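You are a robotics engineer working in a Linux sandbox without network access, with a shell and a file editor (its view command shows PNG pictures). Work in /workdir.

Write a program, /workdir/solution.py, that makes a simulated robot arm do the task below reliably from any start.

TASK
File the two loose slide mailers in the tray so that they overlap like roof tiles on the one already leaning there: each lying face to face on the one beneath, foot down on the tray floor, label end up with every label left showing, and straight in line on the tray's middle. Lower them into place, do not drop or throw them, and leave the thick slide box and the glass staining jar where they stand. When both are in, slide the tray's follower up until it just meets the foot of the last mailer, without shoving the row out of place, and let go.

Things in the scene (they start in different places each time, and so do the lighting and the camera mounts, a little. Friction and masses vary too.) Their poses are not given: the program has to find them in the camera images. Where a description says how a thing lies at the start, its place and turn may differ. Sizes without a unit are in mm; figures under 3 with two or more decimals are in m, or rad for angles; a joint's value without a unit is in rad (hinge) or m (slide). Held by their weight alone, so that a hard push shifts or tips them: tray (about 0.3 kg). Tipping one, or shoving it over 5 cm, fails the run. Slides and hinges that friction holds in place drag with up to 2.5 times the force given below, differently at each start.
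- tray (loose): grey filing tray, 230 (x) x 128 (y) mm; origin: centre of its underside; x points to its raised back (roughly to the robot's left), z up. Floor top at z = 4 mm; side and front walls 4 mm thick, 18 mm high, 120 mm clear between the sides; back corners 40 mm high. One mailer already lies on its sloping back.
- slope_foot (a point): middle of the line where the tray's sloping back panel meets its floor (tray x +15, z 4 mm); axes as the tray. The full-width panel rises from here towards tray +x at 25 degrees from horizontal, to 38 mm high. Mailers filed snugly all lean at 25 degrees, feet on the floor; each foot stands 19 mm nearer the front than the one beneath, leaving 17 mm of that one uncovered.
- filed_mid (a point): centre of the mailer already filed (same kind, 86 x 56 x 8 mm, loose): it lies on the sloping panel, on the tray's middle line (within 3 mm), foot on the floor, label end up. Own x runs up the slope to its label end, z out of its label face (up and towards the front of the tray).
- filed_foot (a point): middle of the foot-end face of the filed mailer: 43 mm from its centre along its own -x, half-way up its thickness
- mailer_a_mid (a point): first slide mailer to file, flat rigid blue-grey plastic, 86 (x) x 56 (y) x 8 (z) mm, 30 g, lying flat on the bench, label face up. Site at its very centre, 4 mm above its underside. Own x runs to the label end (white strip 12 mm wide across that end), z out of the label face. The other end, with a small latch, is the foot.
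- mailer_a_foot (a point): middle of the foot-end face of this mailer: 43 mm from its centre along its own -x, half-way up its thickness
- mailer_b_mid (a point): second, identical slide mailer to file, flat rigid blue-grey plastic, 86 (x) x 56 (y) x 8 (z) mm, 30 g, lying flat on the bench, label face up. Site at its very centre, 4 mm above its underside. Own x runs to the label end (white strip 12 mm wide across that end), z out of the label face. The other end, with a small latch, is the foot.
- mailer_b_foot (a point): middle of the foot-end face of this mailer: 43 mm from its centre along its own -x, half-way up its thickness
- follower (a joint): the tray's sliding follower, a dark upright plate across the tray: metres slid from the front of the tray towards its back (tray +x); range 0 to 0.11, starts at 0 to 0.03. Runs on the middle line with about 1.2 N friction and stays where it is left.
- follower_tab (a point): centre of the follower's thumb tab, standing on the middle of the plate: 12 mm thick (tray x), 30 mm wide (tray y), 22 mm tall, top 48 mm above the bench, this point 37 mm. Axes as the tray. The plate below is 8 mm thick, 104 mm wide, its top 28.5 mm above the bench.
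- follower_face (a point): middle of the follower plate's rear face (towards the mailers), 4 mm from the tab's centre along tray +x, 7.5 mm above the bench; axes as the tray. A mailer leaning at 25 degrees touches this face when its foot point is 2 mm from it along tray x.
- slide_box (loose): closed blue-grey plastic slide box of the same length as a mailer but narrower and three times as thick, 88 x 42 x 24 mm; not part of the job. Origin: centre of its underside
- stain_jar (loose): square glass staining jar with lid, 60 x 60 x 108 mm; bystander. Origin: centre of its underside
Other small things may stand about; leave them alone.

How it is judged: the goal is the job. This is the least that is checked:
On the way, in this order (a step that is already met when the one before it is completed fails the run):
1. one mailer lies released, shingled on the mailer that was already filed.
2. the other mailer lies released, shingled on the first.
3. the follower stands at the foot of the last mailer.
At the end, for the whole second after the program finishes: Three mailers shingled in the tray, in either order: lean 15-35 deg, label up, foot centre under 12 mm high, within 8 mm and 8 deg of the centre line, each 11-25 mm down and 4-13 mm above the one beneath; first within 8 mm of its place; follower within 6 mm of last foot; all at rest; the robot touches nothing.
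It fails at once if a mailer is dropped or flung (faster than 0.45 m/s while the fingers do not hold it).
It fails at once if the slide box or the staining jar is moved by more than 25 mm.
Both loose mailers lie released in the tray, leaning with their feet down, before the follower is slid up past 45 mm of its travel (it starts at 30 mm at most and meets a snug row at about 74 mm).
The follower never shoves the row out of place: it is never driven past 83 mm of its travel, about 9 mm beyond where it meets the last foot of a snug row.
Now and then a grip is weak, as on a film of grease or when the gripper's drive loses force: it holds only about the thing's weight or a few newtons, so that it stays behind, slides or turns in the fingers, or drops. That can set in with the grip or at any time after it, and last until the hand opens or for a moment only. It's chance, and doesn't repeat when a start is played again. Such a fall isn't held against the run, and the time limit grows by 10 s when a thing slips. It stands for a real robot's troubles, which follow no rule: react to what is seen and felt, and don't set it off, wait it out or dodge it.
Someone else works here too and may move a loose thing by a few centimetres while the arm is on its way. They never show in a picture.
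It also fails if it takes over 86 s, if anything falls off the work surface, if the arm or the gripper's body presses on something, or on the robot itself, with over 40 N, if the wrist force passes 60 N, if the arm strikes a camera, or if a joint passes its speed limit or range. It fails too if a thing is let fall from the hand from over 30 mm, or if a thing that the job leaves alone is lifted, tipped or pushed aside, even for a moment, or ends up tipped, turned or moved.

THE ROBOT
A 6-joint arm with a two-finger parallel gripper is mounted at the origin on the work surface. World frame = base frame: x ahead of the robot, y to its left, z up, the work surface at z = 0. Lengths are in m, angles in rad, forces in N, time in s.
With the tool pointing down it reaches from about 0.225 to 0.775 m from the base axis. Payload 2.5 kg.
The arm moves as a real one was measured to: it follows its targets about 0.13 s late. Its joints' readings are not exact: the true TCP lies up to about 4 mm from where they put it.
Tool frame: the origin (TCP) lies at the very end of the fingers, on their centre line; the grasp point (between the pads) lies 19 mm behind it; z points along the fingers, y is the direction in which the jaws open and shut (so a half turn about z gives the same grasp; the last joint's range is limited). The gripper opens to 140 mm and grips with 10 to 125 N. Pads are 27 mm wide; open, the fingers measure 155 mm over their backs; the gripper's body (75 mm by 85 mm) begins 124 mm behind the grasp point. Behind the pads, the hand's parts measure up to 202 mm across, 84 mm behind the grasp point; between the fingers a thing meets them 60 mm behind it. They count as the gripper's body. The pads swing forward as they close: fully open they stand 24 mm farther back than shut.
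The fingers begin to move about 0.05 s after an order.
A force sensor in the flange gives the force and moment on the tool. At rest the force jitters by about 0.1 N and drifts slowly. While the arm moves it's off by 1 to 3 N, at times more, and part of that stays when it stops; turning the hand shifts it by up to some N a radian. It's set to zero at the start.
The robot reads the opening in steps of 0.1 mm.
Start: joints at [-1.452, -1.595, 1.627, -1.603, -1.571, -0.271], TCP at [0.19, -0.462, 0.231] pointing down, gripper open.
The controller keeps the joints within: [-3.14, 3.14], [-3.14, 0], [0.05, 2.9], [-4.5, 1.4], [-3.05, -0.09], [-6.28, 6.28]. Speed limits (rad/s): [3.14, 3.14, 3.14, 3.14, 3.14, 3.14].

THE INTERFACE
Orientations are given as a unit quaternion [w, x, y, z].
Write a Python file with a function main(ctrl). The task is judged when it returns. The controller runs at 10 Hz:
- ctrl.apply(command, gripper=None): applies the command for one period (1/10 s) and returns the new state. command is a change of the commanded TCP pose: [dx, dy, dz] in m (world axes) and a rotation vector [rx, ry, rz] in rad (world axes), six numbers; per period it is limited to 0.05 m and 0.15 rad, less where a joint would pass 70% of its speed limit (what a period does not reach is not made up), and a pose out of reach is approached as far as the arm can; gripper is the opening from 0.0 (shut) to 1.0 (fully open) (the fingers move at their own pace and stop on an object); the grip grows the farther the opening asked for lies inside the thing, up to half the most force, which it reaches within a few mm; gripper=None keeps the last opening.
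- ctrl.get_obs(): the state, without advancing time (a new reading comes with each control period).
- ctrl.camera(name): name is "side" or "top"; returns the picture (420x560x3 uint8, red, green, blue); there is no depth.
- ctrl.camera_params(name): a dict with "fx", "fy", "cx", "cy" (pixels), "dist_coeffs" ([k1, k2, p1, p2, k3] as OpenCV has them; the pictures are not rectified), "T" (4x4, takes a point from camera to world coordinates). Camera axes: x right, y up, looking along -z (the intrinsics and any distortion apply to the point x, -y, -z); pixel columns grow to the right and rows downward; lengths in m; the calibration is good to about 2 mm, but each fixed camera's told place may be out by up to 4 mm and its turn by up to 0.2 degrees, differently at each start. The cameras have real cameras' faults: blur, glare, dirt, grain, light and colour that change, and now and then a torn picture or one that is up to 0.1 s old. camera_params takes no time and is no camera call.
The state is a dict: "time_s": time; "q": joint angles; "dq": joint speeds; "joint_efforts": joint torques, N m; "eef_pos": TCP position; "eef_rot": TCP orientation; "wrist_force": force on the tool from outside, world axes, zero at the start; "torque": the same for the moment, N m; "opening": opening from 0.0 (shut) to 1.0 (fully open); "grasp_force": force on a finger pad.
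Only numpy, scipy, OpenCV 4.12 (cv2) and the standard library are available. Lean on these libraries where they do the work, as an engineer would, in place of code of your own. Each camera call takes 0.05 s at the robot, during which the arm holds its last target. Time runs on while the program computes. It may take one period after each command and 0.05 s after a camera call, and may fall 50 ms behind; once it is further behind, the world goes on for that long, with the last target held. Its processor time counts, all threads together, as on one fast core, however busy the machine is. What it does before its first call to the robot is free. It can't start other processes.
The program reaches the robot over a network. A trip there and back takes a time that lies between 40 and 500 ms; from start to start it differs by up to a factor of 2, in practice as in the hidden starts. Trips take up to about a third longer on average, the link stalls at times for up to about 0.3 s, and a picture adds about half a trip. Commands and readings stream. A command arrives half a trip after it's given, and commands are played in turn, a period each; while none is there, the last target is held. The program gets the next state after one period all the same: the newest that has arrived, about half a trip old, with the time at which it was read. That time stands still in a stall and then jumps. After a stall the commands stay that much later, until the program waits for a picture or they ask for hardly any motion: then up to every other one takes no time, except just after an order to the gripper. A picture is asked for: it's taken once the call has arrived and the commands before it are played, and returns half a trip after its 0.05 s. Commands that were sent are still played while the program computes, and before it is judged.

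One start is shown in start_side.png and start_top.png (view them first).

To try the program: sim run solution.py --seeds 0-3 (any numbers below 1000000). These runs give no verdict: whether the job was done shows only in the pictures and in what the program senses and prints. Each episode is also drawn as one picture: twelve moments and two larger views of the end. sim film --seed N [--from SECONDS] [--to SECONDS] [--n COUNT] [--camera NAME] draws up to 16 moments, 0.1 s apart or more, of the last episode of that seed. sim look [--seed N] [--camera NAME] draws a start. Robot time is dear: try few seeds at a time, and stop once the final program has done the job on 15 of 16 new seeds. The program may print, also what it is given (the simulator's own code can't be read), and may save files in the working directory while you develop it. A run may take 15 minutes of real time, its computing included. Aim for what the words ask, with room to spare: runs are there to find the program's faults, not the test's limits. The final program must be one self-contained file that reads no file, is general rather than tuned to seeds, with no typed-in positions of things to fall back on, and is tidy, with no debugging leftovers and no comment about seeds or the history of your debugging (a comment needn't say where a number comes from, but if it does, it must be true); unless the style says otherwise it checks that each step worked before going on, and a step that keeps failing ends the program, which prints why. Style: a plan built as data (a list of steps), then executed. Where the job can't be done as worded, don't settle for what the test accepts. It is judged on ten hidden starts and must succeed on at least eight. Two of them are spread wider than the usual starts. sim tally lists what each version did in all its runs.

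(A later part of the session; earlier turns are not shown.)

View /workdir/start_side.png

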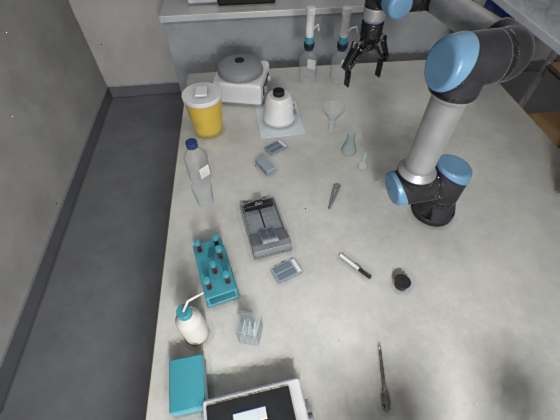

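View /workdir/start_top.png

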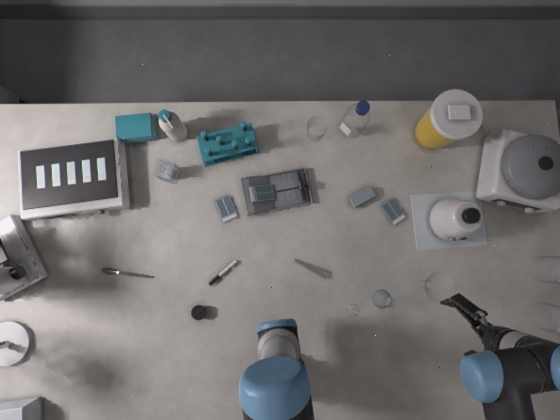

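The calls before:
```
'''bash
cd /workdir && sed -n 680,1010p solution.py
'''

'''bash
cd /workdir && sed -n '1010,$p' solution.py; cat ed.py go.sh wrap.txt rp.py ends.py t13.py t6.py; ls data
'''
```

```text
        if self.over_tray(T, 55) or self.by_box(T):
            poses = [self.catch_fallen(views, eye, P, backdrop) for P in (T, end_for_end(T))]
        else:
            T = fit_flat(views, start, backdrop, 5)
            poses = [T, fit_flat(views, planar(end_for_end(T)), backdrop, 5)]
        T = max(poses, key=Witness(views, poses[0], backdrop, 12))
        if not lies_flat(T) and presence(views, T, backdrop) > self.SEEN / 2:
            T = unless_askew(views, T, backdrop, 0.05)
        return Fit(T, presence(views, T, backdrop))

    def catch_fallen(self, views, eye, flat, backdrop):
        """A mailer by the tray or the box may lie on them, and so anywhere along the camera's ray."""
        boxes = self.supports()
        ray, yaw = eye - flat[:3, 3], unpose(flat)[3]
        rises = np.linspace(0, 36, 2 + int(9 * np.linalg.norm(ray[:2]) / ray[2]))
        poses = [resting(*(flat @ pose(along))[:2, 3] + ray[:2] * rise / ray[2], yaw, boxes)
                 for rise in rises for along in (-4, 0, 4)]
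        T = max(poses, key=Witness(views, poses[len(poses) // 2], backdrop, 12))
        T = resting(*planar(fit_free(views, T, backdrop, RESTING, 4)), boxes)
        if lies_flat(T):
            return fit_flat(views, planar(T), backdrop)
        return fit_free(views, T, backdrop, RESTING, 4)

    def find_loose(self, views, quick=False):
        """Find every mailer that is not filed yet. A quick search passes over doubtful sightings."""
        wanted, found = 3 - len(self.row), []

        def promising(view, start):
            T = pose(*start[:2], THICK / 2, start[2])
            if any(distance(T, f.x) < 25 for f in found if f.score > self.SURE):
                return False
            return not quick or any(shows_face([view], T @ pose(0, y, yaw=yaw), 1.025)
                                    for y in (-4, -2, 0, 2, 4) for yaw in (-0.1, 0, 0.1))

        def sightings():
            for T in self.loose:
                backdrop = self.backdrop(T)
                T = fit_flat(views, planar(T), backdrop) if lies_flat(T) else T
                if presence(views, T, backdrop) > self.SEEN:
                    yield self.catch_mailer(views, T[:3, 3] + (0, 0, 1000), planar(T))
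            yaws, near_tray = np.radians(np.arange(0, 360, 12)), around(self.tray, 165)
            for view in views:
                eye = view.camera.T[:3, 3]
                for start in search(view, WORKSPACE, THICK, MAILER_LOOK, yaws, 5):
                    if promising(view, start) and not self.over_tray(pose(*start[:2]), 0):
                        yield self.catch_mailer(views, eye, start)
                for start in search(view, near_tray, THICK, FACE_LOOK, yaws, 3, colour=0.3):
                    if promising(view, start):
                        yield self.catch_mailer(views, eye, start)

        for sighting in sightings():
            if sighting.score > (self.SURE if quick else self.SEEN) and shows_face(views, sighting.x):
                same = [f for f in found if distance(f.x, sighting.x) < 25]
                found = [f for f in found if distance(f.x, sighting.x) >= 25] + [best_of([sighting, *same])]
            if sum(f.score > self.SURE for f in found) >= wanted:
                break
        require(len(found) >= wanted, f"only {len(found)} of {wanted} loose mailers are to be seen label up")
        self.loose = [f.x for f in sorted(found, key=lambda f: -f.score)[:wanted]]

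    def track_loose(self, views):
        """Measure the mailer that is next in turn again; someone may have moved it."""
        last = self.loose[0]
        backdrop = self.backdrop(last)
        T = fit_flat(views, planar(last), backdrop) if lies_flat(last) else last
        found = Fit(T, presence(views, T, backdrop))
        if lies_flat(last) and (found.score < 0.7 or distance(T, last) > 4):
            yaws = unpose(last)[3] + np.radians(np.arange(-60, 61, 10))
            starts = [s for v in views for s in search(v, around(last, 70), THICK, MAILER_LOOK, yaws, 2)]
            poses = [fit_flat(views, start, backdrop) for start in starts]
            others = self.loose[1:] + [self.jar] + ([] if self.box is None else [self.box])
            moved = best_of([Fit(P, presence(views, P, backdrop)) for P in poses
                             if all(distance(P, other) > 40 for other in others)])
            found = moved if moved.score > found.score + 0.03 else found
        require(found.score > 0.8 * self.SEEN, "the mailer is not where it was")
        self.loose[0] = found.x

    def known_bodies(self):
        return [transform(self.tray, TRAY.bounds * 1.05)] + [transform(T, MAILER.bounds * 1.1) for T in self.loose]

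    def find_box(self, views):
        def place(x):
            return pose(x[0], x[1], 0, x[2])
        rest = [view.without(self.known_bodies()) for view in views]
        for start in search(views[0], WORKSPACE, 20, BOX_LOOK, np.radians(np.arange(0, 180, 15)), 8):
            T = place(start)
            if not self.over_tray(T, 10) and all(distance(T, mailer) > 45 for mailer in self.loose):
                self.box = place(fit(rest, lambda x: [(BOX_HALO, place(x)), (BOX, place(x))], start,
                                     (1, 1, TURN), transform(T, BOX.bounds)).x)
                return

    def find_bystanders(self, views):
        self.find_box(views)
        known = self.known_bodies() + ([] if self.box is None else [transform(self.box, BOX.bounds * 1.15)])
        self.jar = search_jar([view.without(known) for view in views], WORKSPACE)

    def supports(self):
        """Blocks that a mailer may lie on, each as (pose of its top's centre, half length, half width)."""
        face = FOLLOWER_HOME + self.travel
        parts = [(0, 0, FLOOR, 115, 64), (0, 62, 18, 115, 2), (0, -62, 18, 115, 2), (-113, 0, 18, 2, 64),
                 (101, 0, 39, 14, 64), (face - 4, 0, 28.5, 4, 52), (face - 4, 0, TAB_TOP, 6, 15)]
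        return ([(self.tray @ pose(x, y, z), a, b) for x, y, z, a, b in parts]
                + [(self.tray @ pose(SLOPE_FOOT, 0, FLOOR, lean=LEAN) @ pose(40), 40, 64)]
                + [(self.tray @ T @ pose(z=THICK / 2), LENGTH / 2, WIDTH / 2) for T in self.row]
                + ([] if self.box is None else [(self.box @ pose(z=24), 44, 21)]))

    def obstacles(self):
        """Blocks that the hand must keep clear of while it takes the next mailer; bystanders get a margin."""
        return (self.supports() + [(T @ pose(z=THICK / 2), LENGTH / 2, WIDTH / 2) for T in self.loose[1:]]
                + ([] if lies_flat(self.loose[0]) else [(pose(), 1000, 1000)])
                + ([] if self.box is None else [(self.box @ pose(z=24), 44 + 3, 21 + 3)])
                + [(self.jar @ pose(z=JAR_TOP), JAR_SIDE / 2 + 7, JAR_SIDE / 2 + 7)])

    def carry_height(self, a, b):
        """As low as the tray allows, in case the mailer slips; but over the jar if the way is near it."""
        way = np.linspace(a[:2, 3], b[:2, 3], 30)
        return TRAVEL_HEIGHT if np.linalg.norm(way - self.jar[:2, 3], axis=1).min() < 135 else TAB_TOP + 27


def lies_flat(T):
    return abs(T[2, 3] - THICK / 2) < 1.5 and T[2, 2] > 0.997


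# ---------------------------------------------------------------- choosing a grip

Grip = namedtuple("Grip", "hand width opening clearance")   # hand: its pose in the mailer's frame
TIP_LIFT = 1.5                                  # of the fingertips above a held mailer's underside


def clearance(hand, opening, obstacles):
    """The least distance from the hand's fingers and linkages to any obstacle."""
    edges = [np.linspace(part * (-1, 1, 1), part, 5).reshape(-1, 3) for part in hand_parts(opening)]
    points = np.vstack(edges)
    points = np.vstack([points + (0, 0, up) for up in (0, 15, 30)])
    least = np.inf
    for T, a, b in obstacles:
        x, y, z = transform(between(T, hand), points).T
        outside = np.array([np.abs(x) - a, np.abs(y) - b, z])
        least = min(least, (np.linalg.norm(outside.clip(0), axis=0) + outside.max(0).clip(None, 0)).min())
    return least


def choose_grip(mailer, obstacles, endwise=False):
    """The roomiest grip, preferably in the middle of the mailer and with the jaws well open."""
    width, turn = (LENGTH, np.pi / 2) if endwise else (WIDTH, 0.0)
    options = []
    for along in np.arange(-4, 5) * (4 if endwise else 7):
        for play in (10, 7, 5):
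            opening, base = width + 2 * play, pose(yaw=turn) @ pose(along, 0, -THICK / 2)
            room = clearance(mailer @ base @ pose(z=5 - setback(opening)), opening, obstacles)
            grip = Grip(base @ pose(z=TIP_LIFT - setback(width)), width, opening, room)
            options.append((min(room, 9) + min(room, 3) + 0.5 * play - 0.2 * abs(along), grip))
    return max(options, key=lambda option: option[0])[1]


def choose_shift(mailer, grip, obstacles):
    """The shortest way to move a hemmed-in mailer, held endwise, to where its sides are free."""
    def room(way):
        moved = shifted(mailer, way)
        halfway = clearance(shifted(mailer, way / 2) @ grip.hand, grip.width, obstacles)
        return min(halfway, clearance(moved @ grip.hand, grip.opening, obstacles),
                   clearance(moved @ pose(z=-THICK), WIDTH + 14, obstacles), 10)
    ways = [reach * np.array([np.cos(a), np.sin(a), 0])
            for reach in (10, 18, 26) for a in np.radians(np.arange(0, 360, 30))]
    return max(ways, key=lambda way: room(way) - 0.1 * np.linalg.norm(way))


# ---------------------------------------------------------------- the robot

class Robot:
    """Moves the hand in the cameras' frame. offset leads from the arm's own readings to that frame."""
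    PERIOD = 0.1
    SPEED, TURN_RATE, JOINT_RATE = 440.0, 1.4, 1.65
    SAG = 2.5                                   # the fingertips tend to lie this much lower than read
    RAMP = 0.45                                 # seconds to full speed

    def __init__(self, ctrl):
        self.ctrl = ctrl
        self.cameras = [Camera(name, ctrl.camera_params(name)) for name in ("top", "side")]
        self.state = ctrl.get_obs()
        self.commanded = hand_pose(self.state)
        self.home = self.commanded.copy()
        self.offset = np.array([0, 0, -self.SAG])
        self.holding = None                     # the width of what is held

    @property
    def target(self):
        return shifted(self.commanded, self.offset)

    @property
    def hand(self):
        return shifted(hand_pose(self.state), self.offset)

    @property
    def opening(self):
        return self.state["opening"] * SPAN

    @property
    def gripped(self):
        """The gap between the fingertips, which give under load."""
        return self.opening + self.state["grasp_force"] / 16

    def tick(self, target=None, opening=None):
        goal = self.commanded if target is None else shifted(target, -self.offset)
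        turn = Rotation.from_matrix(goal[:3, :3] @ self.commanded[:3, :3].T).as_rotvec()
        command = np.concatenate([(goal - self.commanded)[:3, 3] / 1000, turn])
        self.state = self.ctrl.apply(command, None if opening is None else opening / SPAN)
        self.commanded = goal
        if self.holding and self.gripped < self.holding - 2.8:
            self.holding = None
            raise Trouble("the mailer slipped out of the fingers")

    def timing(self, a, b):
        """Duration and ramp time of a move between two (x, y, z, yaw, lean, roll)."""
        swing = np.arctan2(b[1], b[0]) - np.arctan2(a[1], a[0])
        cruise = max(np.linalg.norm(b[:3] - a[:3]) / self.SPEED, np.linalg.norm(b[3:] - a[3:]) / self.TURN_RATE,
                     abs(b[3] - a[3] - swing) / self.JOINT_RATE, 1e-4)
        ramp = min(self.RAMP, np.sqrt(cruise * self.RAMP))
        return max(cruise, ramp) + ramp, ramp

    def move(self, *goals, opening=None):
        """Go through the poses with rounded corners, and come to rest at the last."""
        path = [unpose(self.target)]
        wound = self.state["q"][0] - self.state["q"][5] - path[0][3]
        for goal in goals:
            x = unpose(goal)
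            yaws = x[3] + 2 * np.pi * np.arange(-2, 3)
            last_joint = np.arctan2(x[1], x[0]) - 0.4 - wound - yaws     # roughly
            x[3] = min(yaws[np.abs(last_joint) < 5.5], key=lambda yaw: abs(yaw - path[-1][3]))
            path.append(x)
        spans, ramps = np.transpose([self.timing(a, b) for a, b in zip(path, path[1:])])
        starts = np.concatenate([[0], np.cumsum(spans[:-1] - 0.7 * np.minimum(ramps[:-1], ramps[1:]))])
        end = starts[-1] + spans[-1]
        for time in np.linspace(0, end, int(np.ceil(end / self.PERIOD)) + 1)[1:]:
            t = np.clip(time - starts, 0, spans)
            done = t ** 2 - (t - ramps).clip(0) ** 2 - (t - spans + ramps).clip(0) ** 2
            done /= 2 * ramps * (spans - ramps)
            self.tick(pose(*path[0] + done @ np.diff(path, axis=0)), opening)
            opening = None
        self.settle()

    def settle(self):
        """Wait for the arm, and make up what the controller's limits cut off."""
        goal, still = self.target, 0
        for _ in range(40):
            before = self.state
            self.tick()
            error = between(goal, self.hand)
            if np.linalg.norm(error[:3, 3]) < 0.4 and np.abs(unpose(error)[3:]).max() < 0.004:
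                return
            if self.state["time_s"] > before["time_s"]:
                still = still + 1 if np.abs(self.state["q"] - before["q"]).max() < 3e-4 else 0
            if still >= 5:
                self.commanded, still = hand_pose(self.state), 0
                self.tick(goal)
        self.commanded = hand_pose(self.state)
        raise Trouble("the arm does not reach its goal")

    def travel(self, goal, height=TRAVEL_HEIGHT, opening=None):
        """Up, across and down."""
        ends = [shifted(T, (0, 0, max(height - T[2, 3], 0))) for T in (self.target, goal)]
        self.move(*ends, goal, opening=opening)

    def force(self, ticks=2):
        """Upward force on the hand, averaged over a short wait."""
        readings = [self.state["wrist_force"][2]]
        for _ in range(ticks):
            self.tick()
            readings.append(self.state["wrist_force"][2])
        return np.mean(readings)

    def feel_down(self, way, expected, beyond, slow=4.0, firmly=2.2):
        """Creep along a unit vector until something is felt, and rest there. Returns whether it was."""
        start, rest, done = self.target, self.force(), 0.0
        for _ in range(120):
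            reached = (self.hand - start)[:3, 3] @ way
            if self.state["wrist_force"][2] - rest > firmly:
                self.tick(shifted(start, way * (reached - 0.05)))
                return True
            if reached > expected + beyond - 0.2:
                break
            step = self.PERIOD * (slow if done > expected - 4 else 9.0)
            if done - reached < 1 + 1.5 * step:     # never run far ahead of the readings, as in a stall
                done = min(done + step, expected + beyond)
            self.tick(shifted(start, way * done))
        return False

    def set_jaws(self, opening):
        """Ease the jaws to an opening and wait until the fingers have stopped."""
        closing = opening < self.gripped
        for part in np.linspace(self.opening, opening, 2 + int(abs(opening - self.opening) / 8))[1:]:
            self.tick(opening=part)
        began = self.state["time_s"]
        for _ in range(30):
            before, was = self.state, self.opening
            self.tick()
            stopped = self.state["time_s"] > max(before["time_s"], began + 0.35) and abs(self.opening - was) < 0.15
            if abs(self.opening - opening) < 0.5 or (closing and stopped and self.state["grasp_force"] > 0):
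                return

    def look(self, frames=1):
        images = [np.mean([self.ctrl.camera(c.name) for _ in range(frames)], 0, np.float32) for c in self.cameras]
        self.state = self.ctrl.get_obs()
        hiding = arm_parts(self.state["q"]) + [transform(self.hand, part) for part in hand_parts(self.opening)]
        return [View(camera, image, hiding) for camera, image in zip(self.cameras, images)]

    def sight_fingers(self, views, backdrop):
        """Correct the offset by where the fingers show in the pictures."""
        hand, fingers = self.hand, fingers_model(self.opening)
        hiding = arm_parts(self.state["q"]) + [transform(hand, part) for part in hand_parts(self.opening)[2::3]]
        views = [View(view.camera, view.image, hiding) for view in views]
        points = transform(hand, fingers.bounds)
        windows = windows_on(views, points, 3)

        def build(x):
            return [*backdrop, (fingers, shifted(hand, (*x, 0)))]
        start = min(corners((-5, 0, 5), (-5, 0, 5), (0,))[:, :2],
                    key=lambda x: sum(w.misfit(build(x)) for w in windows))
        f = fit(views, build, start, (1, 1), points, spread=5.0, margin=3)
        if f.score > 0.65 and np.linalg.norm(self.offset[:2] + f.x) < 14:
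            self.offset[:2] += f.x


# ---------------------------------------------------------------- the steps

DOWN = np.array([0.0, 0.0, -1.0])


class Job:
    HOVER = TAB_TOP + 4                         # of the fingertips above a mailer's underside, to aim
    POISE = np.array([-22, 0, TAB_TOP + 4])     # of a held mailer from its place, along the tray's axes
    NUDGE = 0.6                                 # up the slope, as a mailer settles a little when let go
```

```text
    NUDGE = 0.6                                 # up the slope, as a mailer settles a little when let go
    THUMB = 9.0                                 # N on the tab: it drags the follower and holds the tray down

    def __init__(self, ctrl):
        self.robot, self.bench = Robot(ctrl), Bench()
        self.grip = None
        self.berth = None                       # where the mailer in work last lay flat on the bench
        self.place = None                       # the hand's pose that puts it on the row
        self.unloaded = None                    # the force reading before the tab is pressed

    def survey(self):
        """Find everything, while the arm is still out of the cameras' way."""
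        views = self.robot.look(2)
        self.bench.find_tray(views)
        self.bench.track_tray(views)
        self.bench.find_loose(views)
        self.bench.find_bystanders(views)

    def put_back(self, wary_from=30):
        """If a mailer is still in the hand, set it down where it last lay on the bench."""
        robot = self.robot
        if robot.holding:
            goal = self.berth @ self.grip.hand
            robot.travel(shifted(goal, (0, 0, wary_from)))
            robot.feel_down(DOWN, wary_from, 2)
            if robot.target[2, 3] > goal[2, 3] + 3:     # it hangs askew: ease the grip so that it swivels flat
                robot.set_jaws(self.grip.width - 0.7)
                robot.feel_down(DOWN, robot.target[2, 3] - goal[2, 3], 0, firmly=8.0)
            self.let_go()
            self.bench.loose[0] = self.berth

    def find_again(self):
        """Find the loose mailers anew: from close by, or else with the arm swung aside."""
        robot, bench = self.robot, self.bench
        risen = shifted(robot.target, (0, 0, TRAVEL_HEIGHT - robot.target[2, 3]))
        robot.travel(self.lookout() if bench.over_tray(risen, 130) else risen)
        try:
            views = robot.look()
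            bench.track_tray(views)
            bench.find_loose(views, quick=True)
        except Trouble:
            x, y, z = robot.home[:3, 3]
            robot.move(shifted(robot.target, (0, 0, z - robot.target[2, 3])), pose(x, y, z, unpose(robot.target)[3]))
            views = robot.look(2)
            bench.track_tray(views)
            bench.find_loose(views)

    def approach(self):
        """Go above the next mailer, see where it lies by now and choose the grip."""
        robot, bench = self.robot, self.bench
        bench.loose.sort(key=lambda T: (lies_flat(T), distance(T, robot.target)))
        x, y, _, yaw, _, _ = unpose(bench.loose[0])
        robot.move(pose(x, y, max(robot.target[2, 3], TRAVEL_HEIGHT), yaw),
                   pose(x, y, TRAVEL_HEIGHT, yaw), opening=WIDTH + 20)
        views = robot.look()
        bench.track_loose(views)
        mailer, obstacles = bench.loose[0], bench.obstacles()
        require(mailer[2, 2] > 0.45, "the mailer lies too steeply to be gripped")
        self.grip = choose_grip(mailer, obstacles)
        if self.grip.clearance < 2.5:
            self.grip = max(self.grip, choose_grip(mailer, obstacles, endwise=True), key=lambda g: g.clearance)
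        require(self.grip.clearance > -1, "there is no room for the fingers around the mailer")

    def make_room(self):
        """If something stands close beside the mailer, take it by its ends and set it down clear."""
        robot, bench = self.robot, self.bench
        if self.grip.width == WIDTH:
            return
        robot.move(self.astride(TRAVEL_HEIGHT), opening=self.grip.opening)
        self.aim()
        self.straddle()
        self.close()
        if lies_flat(bench.loose[0]):
            self.berth = shifted(bench.loose[0], choose_shift(bench.loose[0], self.grip, bench.obstacles()))
            robot.travel(shifted(self.berth @ self.grip.hand, (0, 0, 3)), robot.target[2, 3] + 3)
            robot.feel_down(DOWN, 3, 1)
            self.let_go()
            bench.loose[0] = self.berth
        else:
            self.put_back(6)
        robot.move(shifted(robot.target, (0, 0, TRAVEL_HEIGHT)))
        self.grip = choose_grip(bench.loose[0], bench.obstacles())
        require(self.grip.clearance > 1, "there is still no room beside the mailer")
        robot.move(shifted(bench.loose[0], (0, 0, TRAVEL_HEIGHT)), opening=self.grip.opening)

    def astride(self, height):
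        """The open hand's pose with its fingertips at a height above the mailer's underside."""
        rise = height - TIP_LIFT + setback(self.grip.width) - setback(self.grip.opening)
        return self.bench.loose[0] @ self.grip.hand @ pose(z=rise)

    def aim(self):
        """Hover over the mailer and measure it and the fingers in the same pictures."""
        robot, bench = self.robot, self.bench
        robot.move(self.astride(self.HOVER), opening=self.grip.opening)
        if abs(robot.opening - self.grip.opening) > 1:
            robot.set_jaws(self.grip.opening)
        views = robot.look()
        if windows_on(views, transform(bench.loose[0], MAILER.bounds), 2, share=0.4):     # the hand may hide it
            bench.track_loose(views)
        room = clearance(self.astride(5), self.grip.opening, bench.obstacles())
        require(room > min(self.grip.clearance - 2.5, 3), "the mailer has been moved close to something")
        robot.sight_fingers(views, bench.backdrop(bench.loose[0]) + [(MAILER, T) for T in bench.loose])

    def straddle(self):
        """Feel for the bench on both sides of the mailer, and rise so that the fingers close just above it."""
        robot, mailer = self.robot, self.bench.loose[0]
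        start = THICK + 4 if self.grip.clearance > 3 else 28
        robot.move(self.astride(self.HOVER), self.astride(start))
        if lies_flat(mailer):
            require(robot.feel_down(DOWN, start, 7), "the fingers did not meet the bench")
            error = robot.target[2, 3] - self.astride(0)[2, 3]
            require(abs(robot.offset[2] + robot.SAG - error) < 6, "the fingers landed on something")
            robot.offset[2] -= error
            self.berth = mailer
        else:
            robot.feel_down(-mailer[:3, 2], start, 0)
            short = between(self.astride(0), robot.target)[2, 3]
            require(short < 5, "the fingers landed on something")
            self.grip = self.grip._replace(hand=self.grip.hand @ pose(z=max(short - 1, 0)))
        robot.move(mailer @ self.grip.hand)

    def close(self):
        robot = self.robot
        robot.set_jaws(self.grip.width - 4)
        width, force = robot.gripped, robot.state["grasp_force"]
        if abs(width - self.grip.width) > 2.5 or force < 12:
            self.let_go()
            raise Trouble(f"no firm grip ({width:.1f} mm, {force:.0f} N)")
        robot.holding = self.grip.width

    def let_go(self):
        self.robot.holding = None
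        self.robot.set_jaws(self.grip.width + 12)
        require(self.robot.opening > self.grip.width + 8, "the fingers did not open")

    def next_place(self):
        return self.bench.tray @ leaning(foot_edge(self.bench.row[-1])[0] - PITCH + self.NUDGE)

    def carry(self):
        robot, bench = self.robot, self.bench
        goal = shifted(self.next_place() @ self.grip.hand, bench.tray[:3, :3] @ self.POISE)
        robot.travel(goal, max(bench.carry_height(robot.target, goal), robot.target[2, 3] + 55))

    def line_up(self):
        """Measure the held mailer against the row, and work out where the hand must go."""
        robot, bench = self.robot, self.bench
        views = robot.look()
        expected = robot.hand @ np.linalg.inv(self.grip.hand)
        behind = [view.without([transform(expected, MAILER.bounds * 1.15)]) for view in views]
        bench.track_tray(behind)
        held = unless_askew(views, fit_near(views, expected, bench.scene(), HELD), bench.scene(), 0.12)
        require(presence(views, held, bench.scene()) > 0.7 * bench.SEEN, "the mailer is not to be seen in the hand")
        require(between(expected, held)[2, 2] > np.cos(np.radians(20)), "the mailer has turned in the fingers")
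        robot.offset[:2] += (held - expected)[:2, 3] / 2    # the rest is put down to the grip
        self.place = self.next_place() @ between(held, robot.hand)

    def lay_down(self):
        """Lower the mailer until it is felt to rest on the row, let go and back away."""
        robot = self.robot
        robot.move(shifted(self.place, (0, 0, 40)), shifted(self.place, (0, 0, 4)))
        self.bench.loose[0] = self.next_place()
        robot.feel_down(DOWN, 4, 3.5, slow=3.0)
        self.let_go()
        robot.move(robot.target @ pose(z=25), self.lookout())

    def lookout(self):
        """Above the tray's front and leaning away, where both cameras see the row."""
        return self.bench.tray @ pose(-60, 0, TRAVEL_HEIGHT + 10, lean=LEAN)

    def inspect(self):
        """Check that the mailer just laid is shingled on the one beneath."""
        bench = self.bench
        views = self.robot.look()
        beneath = bench.row[-1]
        wanted = self.next_place()
        bench.track_tray([view.without([transform(wanted, MAILER.bounds * 1.1)]) for view in views])
        found = bench.loose[0] = fit_near(views, self.next_place(), bench.scene(), FREE)
        require(presence(views, found, bench.scene()) > bench.SEEN, "the mailer is not on the row, label up")
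        witness = Witness(views, found, bench.scene(), 12)
        require(witness(found) > witness(end_for_end(found)), "the mailer lies with its label at the foot")
        laid = between(bench.tray, found)
        _, y, _, yaw, lean, _ = unpose(laid)
        down, _, up = between(beneath, laid)[:3, 3]
        require(abs(y) < 4 and abs(yaw) < np.radians(4), "the mailer lies out of line")
        require(-21.5 < down < -13 and abs(up - THICK) < 3.5 and abs(lean - LEAN) < np.radians(7),
                "the mailer does not lie snugly on the one beneath")
        bench.row.append(laid)
        bench.loose.pop(0)
        bench.track_last(views)

    def measure_gap(self):
        bench = self.bench
        self.robot.travel(self.lookout(), opening=0)
        views = self.robot.look(2)
        bench.track_tray(views)
        bench.track_last(views)
        bench.track_follower(views, np.arange(0, 90, 4))
        require(presence(views, bench.tray @ bench.row[-1], bench.scene(row=bench.row[:-1])) > 0.6 * bench.SEEN,
                "the last mailer has left the row")

    def press_tab(self):
        """Set the shut fingertips on the follower's tab, like a thumb."""
        robot, bench = self.robot, self.bench

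        def over_tab(height):
            return bench.tray @ pose(FOLLOWER_HOME + bench.travel - 4, 0, TAB_TOP + height)
        robot.move(over_tab(10), opening=0)
        before = bench.tray
        bench.track_tray(robot.look())
        require(distance(before, bench.tray) < 5, "the tray has been moved")
        robot.move(over_tab(4))
        self.unloaded = robot.force()
        require(robot.feel_down(DOWN, 4, 6), "the fingers did not meet the tab")

    def slide(self, leave):
        """Drag the follower until the gap is down to leave, keeping up the pressure on the tab."""
        robot = self.robot
        way = max(min(self.bench.gap(), FOLLOWER_LIMIT - self.bench.travel) - leave, 0)
        start, depth = robot.target, 0.0
        wait = 4 if robot.state["wrist_force"][2] - self.unloaded < self.THUMB / 2 or way > 15 else 0
        for u in np.concatenate([np.zeros(wait), np.linspace(0, 1, 5 + int(way / 3.5))[1:], np.ones(3)]):
            before = robot.state
            robot.tick(start @ pose(way * u * u * (3 - 2 * u), 0, -depth))
            if robot.state["time_s"] > before["time_s"]:
                lack = self.THUMB + self.unloaded - robot.state["wrist_force"][2]
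                depth = np.clip(depth + 0.016 * lack, -1, 1.3)
        self.bench.travel += way

    def sight_follower(self):
        """See how far the follower has really come."""
        bench = self.bench
        views, expected = self.robot.look(), bench.travel
        bench.track_tray(views)
        bench.track_follower(views, expected + np.arange(-24, 9, 4))
        require(abs(bench.travel - expected) < 6, "the fingers slipped on the tab")
        bench.travel = (bench.travel + expected) / 2

    def check_follower(self):
        self.measure_gap()
        require(self.bench.gap() < 2.5, f"the follower stands {self.bench.gap():.1f} mm short of the last foot")


# ---------------------------------------------------------------- the plan

# The plan is a list of stages, each a list of steps. A step that fails is tried again up to its
# number of tries. After that the stage's recovery is run and the stage starts over.
Step = namedtuple("Step", "action tries arguments", defaults=[1, ()])
Stage = namedtuple("Stage", "name steps recovery attempts")

FILING = [Step(Job.approach), Step(Job.make_room), Step(Job.aim), Step(Job.straddle), Step(Job.close, tries=3),
          Step(Job.carry), Step(Job.line_up, tries=3), Step(Job.lay_down), Step(Job.inspect, tries=2)]
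REFILING = [Step(Job.put_back), Step(Job.find_again)]
CLOSING = [Step(Job.measure_gap, tries=2), Step(Job.press_tab), Step(Job.slide, arguments=(6.0,)),
           Step(Job.sight_follower), Step(Job.slide, arguments=(0.0,)), Step(Job.check_follower)]
PLAN = [
    Stage("look around", [Step(Job.survey)], [], 3),
    Stage("file the first mailer", FILING, REFILING, 4),
    Stage("file the second mailer", FILING, REFILING, 4),
    Stage("close up the follower", CLOSING, [], 3),
]


def run_step(job, step):
    for tries_left in reversed(range(step.tries)):
        try:
            return step.action(job, *step.arguments)
        except Trouble as trouble:
            print(f"{job.robot.state['time_s']:.1f} s, {step.action.__name__}: {trouble}")
            if not tries_left:
                raise


def run_stage(job, stage):
    for attempt in range(stage.attempts):
        try:
            for step in (stage.recovery if attempt else []) + stage.steps:
                run_step(job, step)
            return
        except Trouble:
            if attempt == stage.attempts - 1:
                raise


def main(ctrl):
    job = Job(ctrl)
    for stage in PLAN:
        try:
            run_stage(job, stage)
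        except Trouble as trouble:
            print(f"Stopped: could not {stage.name}, because {trouble}.")
            return
    feet = np.array([foot_edge(T) for T in job.bench.row])
    first, second = -np.diff(feet[:, 0])
    print(f"Done: the feet stand {first:.1f} and {second:.1f} mm apart, within {np.abs(feet[:, 1]).max():.1f} mm "
          f"of the middle line; the gap at the follower is {job.bench.gap():.1f} mm.")
class Ed:
    def __init__(s):s.t=open('solution.py').read()
    def rep(s,a,b):
        assert s.t.count(a)==1,(s.t.count(a),a);s.t=s.t.replace(a,b)
    def cut(s,a,b,new):
        i=s.t.index(a);j=s.t.index(b,i) if b else len(s.t);s.t=s.t[:i]+new+s.t[j:]
    def save(s):open('solution.py','w').write(s.t)
#!/bin/bash
cd /workdir; cat solution.py wrap.txt $2 > dev.py; sim run dev.py --seeds $1 > last.log; cat last.log >> all.log
python3 - <<'P'
import re,os
t=open('last.log').read()
for s,k in re.findall(r'seed (\d+): .*?key (\d+)',t,re.S):
    if os.path.exists(f'data/r_{k}.pkl'):os.rename(f'data/r_{k}.pkl',f'data/run{s}.pkl')
P
grep -v -E "printed:|key " last.log | sed -E 's/ +/ /g; s/\(forces smoothed.*limit\)//'


# ---- development logging
import pickle, copy, sys
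np.set_printoptions(suppress=True, precision=2, linewidth=220)
_L = {'shots': [], 'ticks': [], 'notes': []}
def _u(T):
    x = unpose(T); x[3:] = np.degrees(x[3:]); return x.round(1)
def _note(s): _L['notes'].append(s)
_rs, _look, _tick, _fit, _pres, _feel, _main, _sj = run_step, Robot.look, Robot.tick, fit, presence, Robot.feel_down, main, Robot.set_jaws
def fit(*a, **k):
    f = _fit(*a, **k); n = sys._getframe(1).f_code.co_name
    if n in ('sight_fingers', 'track_follower') or sys._getframe(2).f_code.co_name in ('track_tray',):
        x = f.x.copy(); x[3 if len(x) == 6 else 2:] *= 57.3; _note(f'{n[-4:]}{x.round(1)}@{f.score:.2f}')
    return f
def presence(*a, **k):
    p = _pres(*a, **k)
    if sys._getframe(1).f_code.co_name in ('track_loose', 'line_up', 'inspect', 'measure_gap'): _note(f'P{p:.2f}')
    return p
_fn = fit_near
def fit_near(v, E, bd, sp):
    T = _fn(v, E, bd, sp); _note(f'near{_u(between(E, T))} P{_pres(v, T, bd):.2f}'); return T
def look(self, *a):
    v = _look(self, *a); j = _L['job']
    _L['shots'].append(dict(step=_L['step'], state=self.state, hand=self.hand, cams=copy.deepcopy([w.camera.__dict__ for w in v]), im=[np.uint8(w.image + .5) for w in v], bench=copy.deepcopy(j.bench.__dict__), grip=j.grip and tuple(j.grip)))
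    return v
def tick(self, *a, **k):
    try: _tick(self, *a, **k)
    finally: _L['ticks'].append((_L['step'], self.state, self.commanded))
def feel(self, *a, **k):
    s = self.target; r = _feel(self, *a, **k); _note(f'feel {r} {s[2,3]-self.target[2,3]-a[1]:+.1f}'); return r
def sj(self, o):
    _sj(self, o); _note(f"jaw {self.opening:.1f}/{self.state['grasp_force']:.0f}N")
Robot.look, Robot.tick, Robot.feel_down, Robot.set_jaws = look, tick, feel, sj
def run_step(job, step):
    n = _L['step'] = step.action.__name__; _L['job'] = job; _L['notes'] = []; b = job.bench; old = list(b.loose)
    try: _rs(job, step)
    finally:
        x = ''
        if n in ('survey', 'find_again') and b.loose: x = f'tray{_u(b.tray)[[0,1,3]]} foot{foot_edge(b.row[0])[:2]} fol {b.travel:.1f} ' + ' '.join(str(_u(T)) for T in b.loose)
        if n in ('approach', 'aim') and job.grip: x = f'moved {min(distance(b.loose[0], T) for T in old):.1f} open {job.grip.opening} dx {job.grip.hand[0,3]:.0f} clear {job.grip.clearance:.1f} '
        if n in ('straddle', 'line_up'): x = f'off{job.robot.offset}'
        if n in ('inspect', 'measure_gap', 'check_follower'): x = f'feet {np.array([foot_edge(T)[0] for T in b.row])} y {np.array([T[1,3] for T in b.row])} yaw {_u(b.row[-1])[3]} fol {b.travel:.1f} gap {b.gap():.1f}'
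        if x or _L['notes'] or n == 'carry': print(f"{job.robot.state['time_s']:5.1f} {n}: {x} |", *_L['notes'])
def main(ctrl):
    k = '%06d' % int(abs(np.array(ctrl.camera_params('top')['T']).sum()) * 1e7 % 1e6); print('key', k)
    try: _main(ctrl)
    finally: _L.pop('job'); pickle.dump(_L, open(f'data/r_{k}.pkl', 'wb'))
from t9 import *
def run(s): return pickle.load(open(f'data/run{s}.pkl','rb'))
def restore(sh):
    st=sh['state'];hid=arm_parts(st['q'])+[transform(sh['hand'],p) for p in hand_parts(st['opening']*140)];V=[]
    for c,im in zip(sh['cams'],sh['im']):
        cam=Camera.__new__(Camera);cam.__dict__.update(c);V.append(View(cam,im,hid))
    b=Bench();b.__dict__.update(sh['bench']);return V,b
def crop(v,P,n=60,z=8):
    u=v.camera.project(np.array(P)).astype(int);return cv2.resize(cv2.getRectSubPix(np.uint8(v.image),(n,n),(u[0]+.5,u[1]+.5)),None,fx=z,fy=z,interpolation=cv2.INTER_CUBIC)[...,::-1]
import sys,re,cv2,numpy as np,vis
ims=[]
for s,f in re.findall(r'seed (\d+) drawn, picture: (\S+)',open(sys.argv[1]).read()):
    a=cv2.imread(f)[675:]
    c=cv2.resize(a[135:285,150:370],None,fx=3,fy=3,interpolation=cv2.INTER_CUBIC);cv2.putText(c,s,(5,440),0,.7,(0,0,255),2);ims.append(c)
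cv2.imwrite('z1.png',vis.tile(ims,3))
from rp import *
import glob
def P(V,T,bd,halo,ridge):
    W=windows_on(V,transform(T,MAILER.bounds),2)
    if not W:return 0
    return np.average([1-w.misfit(([(HALO,T)] if halo else [])+bd+[(MAILER,T)],ridge)/w.misfit(bd+[(MAILER,shifted(T,(500,0,0)))],ridge) for w in W],weights=[len(w.data) for w in W])
A=[]
for f in glob.glob('data/run[0-9]*.pkl'):
    for sh in pickle.load(open(f,'rb'))['shots']:
        if sh['step']=='aim':
            V,b=restore(sh);T=b.loose[0]
            if not lies_flat(T):continue
            bd=b.backdrop(T);T=fit_flat(V,planar(T),bd);F=fit_flat(V,planar(end_for_end(T)),bd);G=fit_flat(V,planar(T@pose(20)),bd,3)
            A.append([[P(V,X,bd,h,r) for h in(0,1) for r in(15,4)]+[shows_face(V,X)] for X in(T,F,G)])
A=np.array(A);print(len(A));print('true low',np.sort(A[:,0],0)[:5]);print('flip margin',np.sort(A[:,0]-A[:,1],0)[:4]);print('shift',np.sort(A[:,2],0)[-4:])
ims=[]
for st in('line_up','inspect'):
  sh=[x for x in run(2001)['shots'] if x['step']==st][0];V,b=restore(sh)
  E=sh['hand']@np.linalg.inv(sh['grip'][0]) if st=='line_up' else b.loose[0];H=fit_near(V,E,b.scene(),HELD)
  print(st,[unpose(between(E,fit_near([v],E,b.scene(),HELD)))[:3] for v in V])
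  for v in V:ims+=show(v,b.scene()+[(MAILER,H)],transform(H,MAILER.bounds),54,8,12)
cv2.imwrite('z1.png',vis.tile(ims,4))
for n,st,c in run(2001)['ticks']:
    if n=='lay_down' and c[2,3]<30:print('%.1f z %.1f %.1f f'%(st['time_s'],c[2,3],st['eef_pos'][2]*1e3),st['wrist_force'].round(1),'%.1f %.0f'%(st['opening']*140,st['grasp_force']))
import os;os.environ['OPENBLAS_NUM_THREADS']='1'
from solution import *
import solution as S,vis,time,pickle
np.set_printoptions(suppress=True,precision=2,linewidth=200)
st=pickle.load(open('data/probe.pkl','rb'))['shots'][0]['o']
def views(s):
    d=vis.load(s);return [View(Camera(n,d['p'][n]),np.mean(d['im'][n][:2],0),arm_parts(st['q'])+[transform(hand_pose(st),p) for p in hand_parts(140)]) for n in('top','side')]
def draw(v,things,z=1.5):
    a=cv2.resize(np.uint8(v.image[...,::-1]),None,fx=z,fy=z)
    for T,b,c in things:
        if T is not None:cv2.polylines(a,[cv2.convexHull(np.int32((v.camera.project(transform(T,b))+.5)*z))],True,c)
    return a
if __name__=='__main__':
  sj=S.search_jar;JS=[]
  S.search_jar=lambda *a:(JS.append(sj(*a)),JS[-1])[1]
  ims=[]
  for s in range(20):
    V=views(s);b=Bench();t0=time.time()
    try:b.find_tray(V);b.track_tray(V);t1=time.time();b.find_loose(V)
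    except Trouble as e:print(s,e)
    t2=time.time();th=[(b.tray,TRAY.bounds,(0,255,0))];f0=foot_edge(b.row[0]);b.track_last(V)
    print(s,'foot',f0[:2],foot_edge(b.row[0])[:2],'fol %.1f'%b.travel,'t %.2f %.2f'%(t1-t0,t2-t1),'cands',np.array([b.catch_mailer(V,V[0].camera.T[:3,3],c).score for c in search(V[0], WORKSPACE, THICK, MAILER_LOOK, np.radians(np.arange(0, 360, 12)), 5)]))
    for k in range(len(b.loose)):
        T=b.loose[0];bw=corners((-55,43),(-28,28),(-4,4));t0=time.time();b.find_bystanders(V);t1=time.time()
        G=[unpose(fit_flat([v],unpose(T)[[0,1,3]]))[[0,1,3]] for v in V]
        print('    ',unpose(T)[[0,1,3]],'flip %.2f %.2f'%(Witness(V,T,[],12)(T),Witness(V,T,[],12)(fit_flat(V,unpose(end_for_end(T))[[0,1,3]]))),G[0]-G[1],'clear %.1f'%choose_grip(T,b.obstacles()).clearance,'t %.2f'%(t1-t0))
        th+=[(T,corners((31,43),(-28,28),(4,)),(0,0,255)),(b.box,BOX.bounds,(255,0,0)),(b.jar,corners((-31,31),(-31,31),(0,97)),(0,255,255))];b.loose.reverse()
    ims.append(draw(V[0],th)[150:440,180:680])
  cv2.imwrite('z1.png',vis.tile(ims,4))
fits.pkl
jarviews.pkl
probe.pkl
run0.pkl
run1.pkl
run10.pkl
run11.pkl
run116.pkl
run12.pkl
run122.pkl
run13.pkl
run132.pkl
run14.pkl
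run15.pkl
run16.pkl
run17.pkl
run18.pkl
run19.pkl
run2.pkl
run2001.pkl
run2007.pkl
run3.pkl
run4.pkl
run5.pkl
run6.pkl
run7.pkl
run8.pkl
run9.pkl
rund11.pkl
rund12.pkl
rund13.pkl
rund14.pkl
rund15.pkl
rund16.pkl
rund17.pkl
rund19.pkl
start0.pkl
start1.pkl
start10.pkl
start11.pkl
start12.pkl
start13.pkl
start14.pkl
start15.pkl
start16.pkl
start17.pkl
start18.pkl
start19.pkl
start2.pkl
start3.pkl
start4.pkl
start5.pkl
start6.pkl
start7.pkl
start8.pkl
start9.pkl
tr.pkl
```

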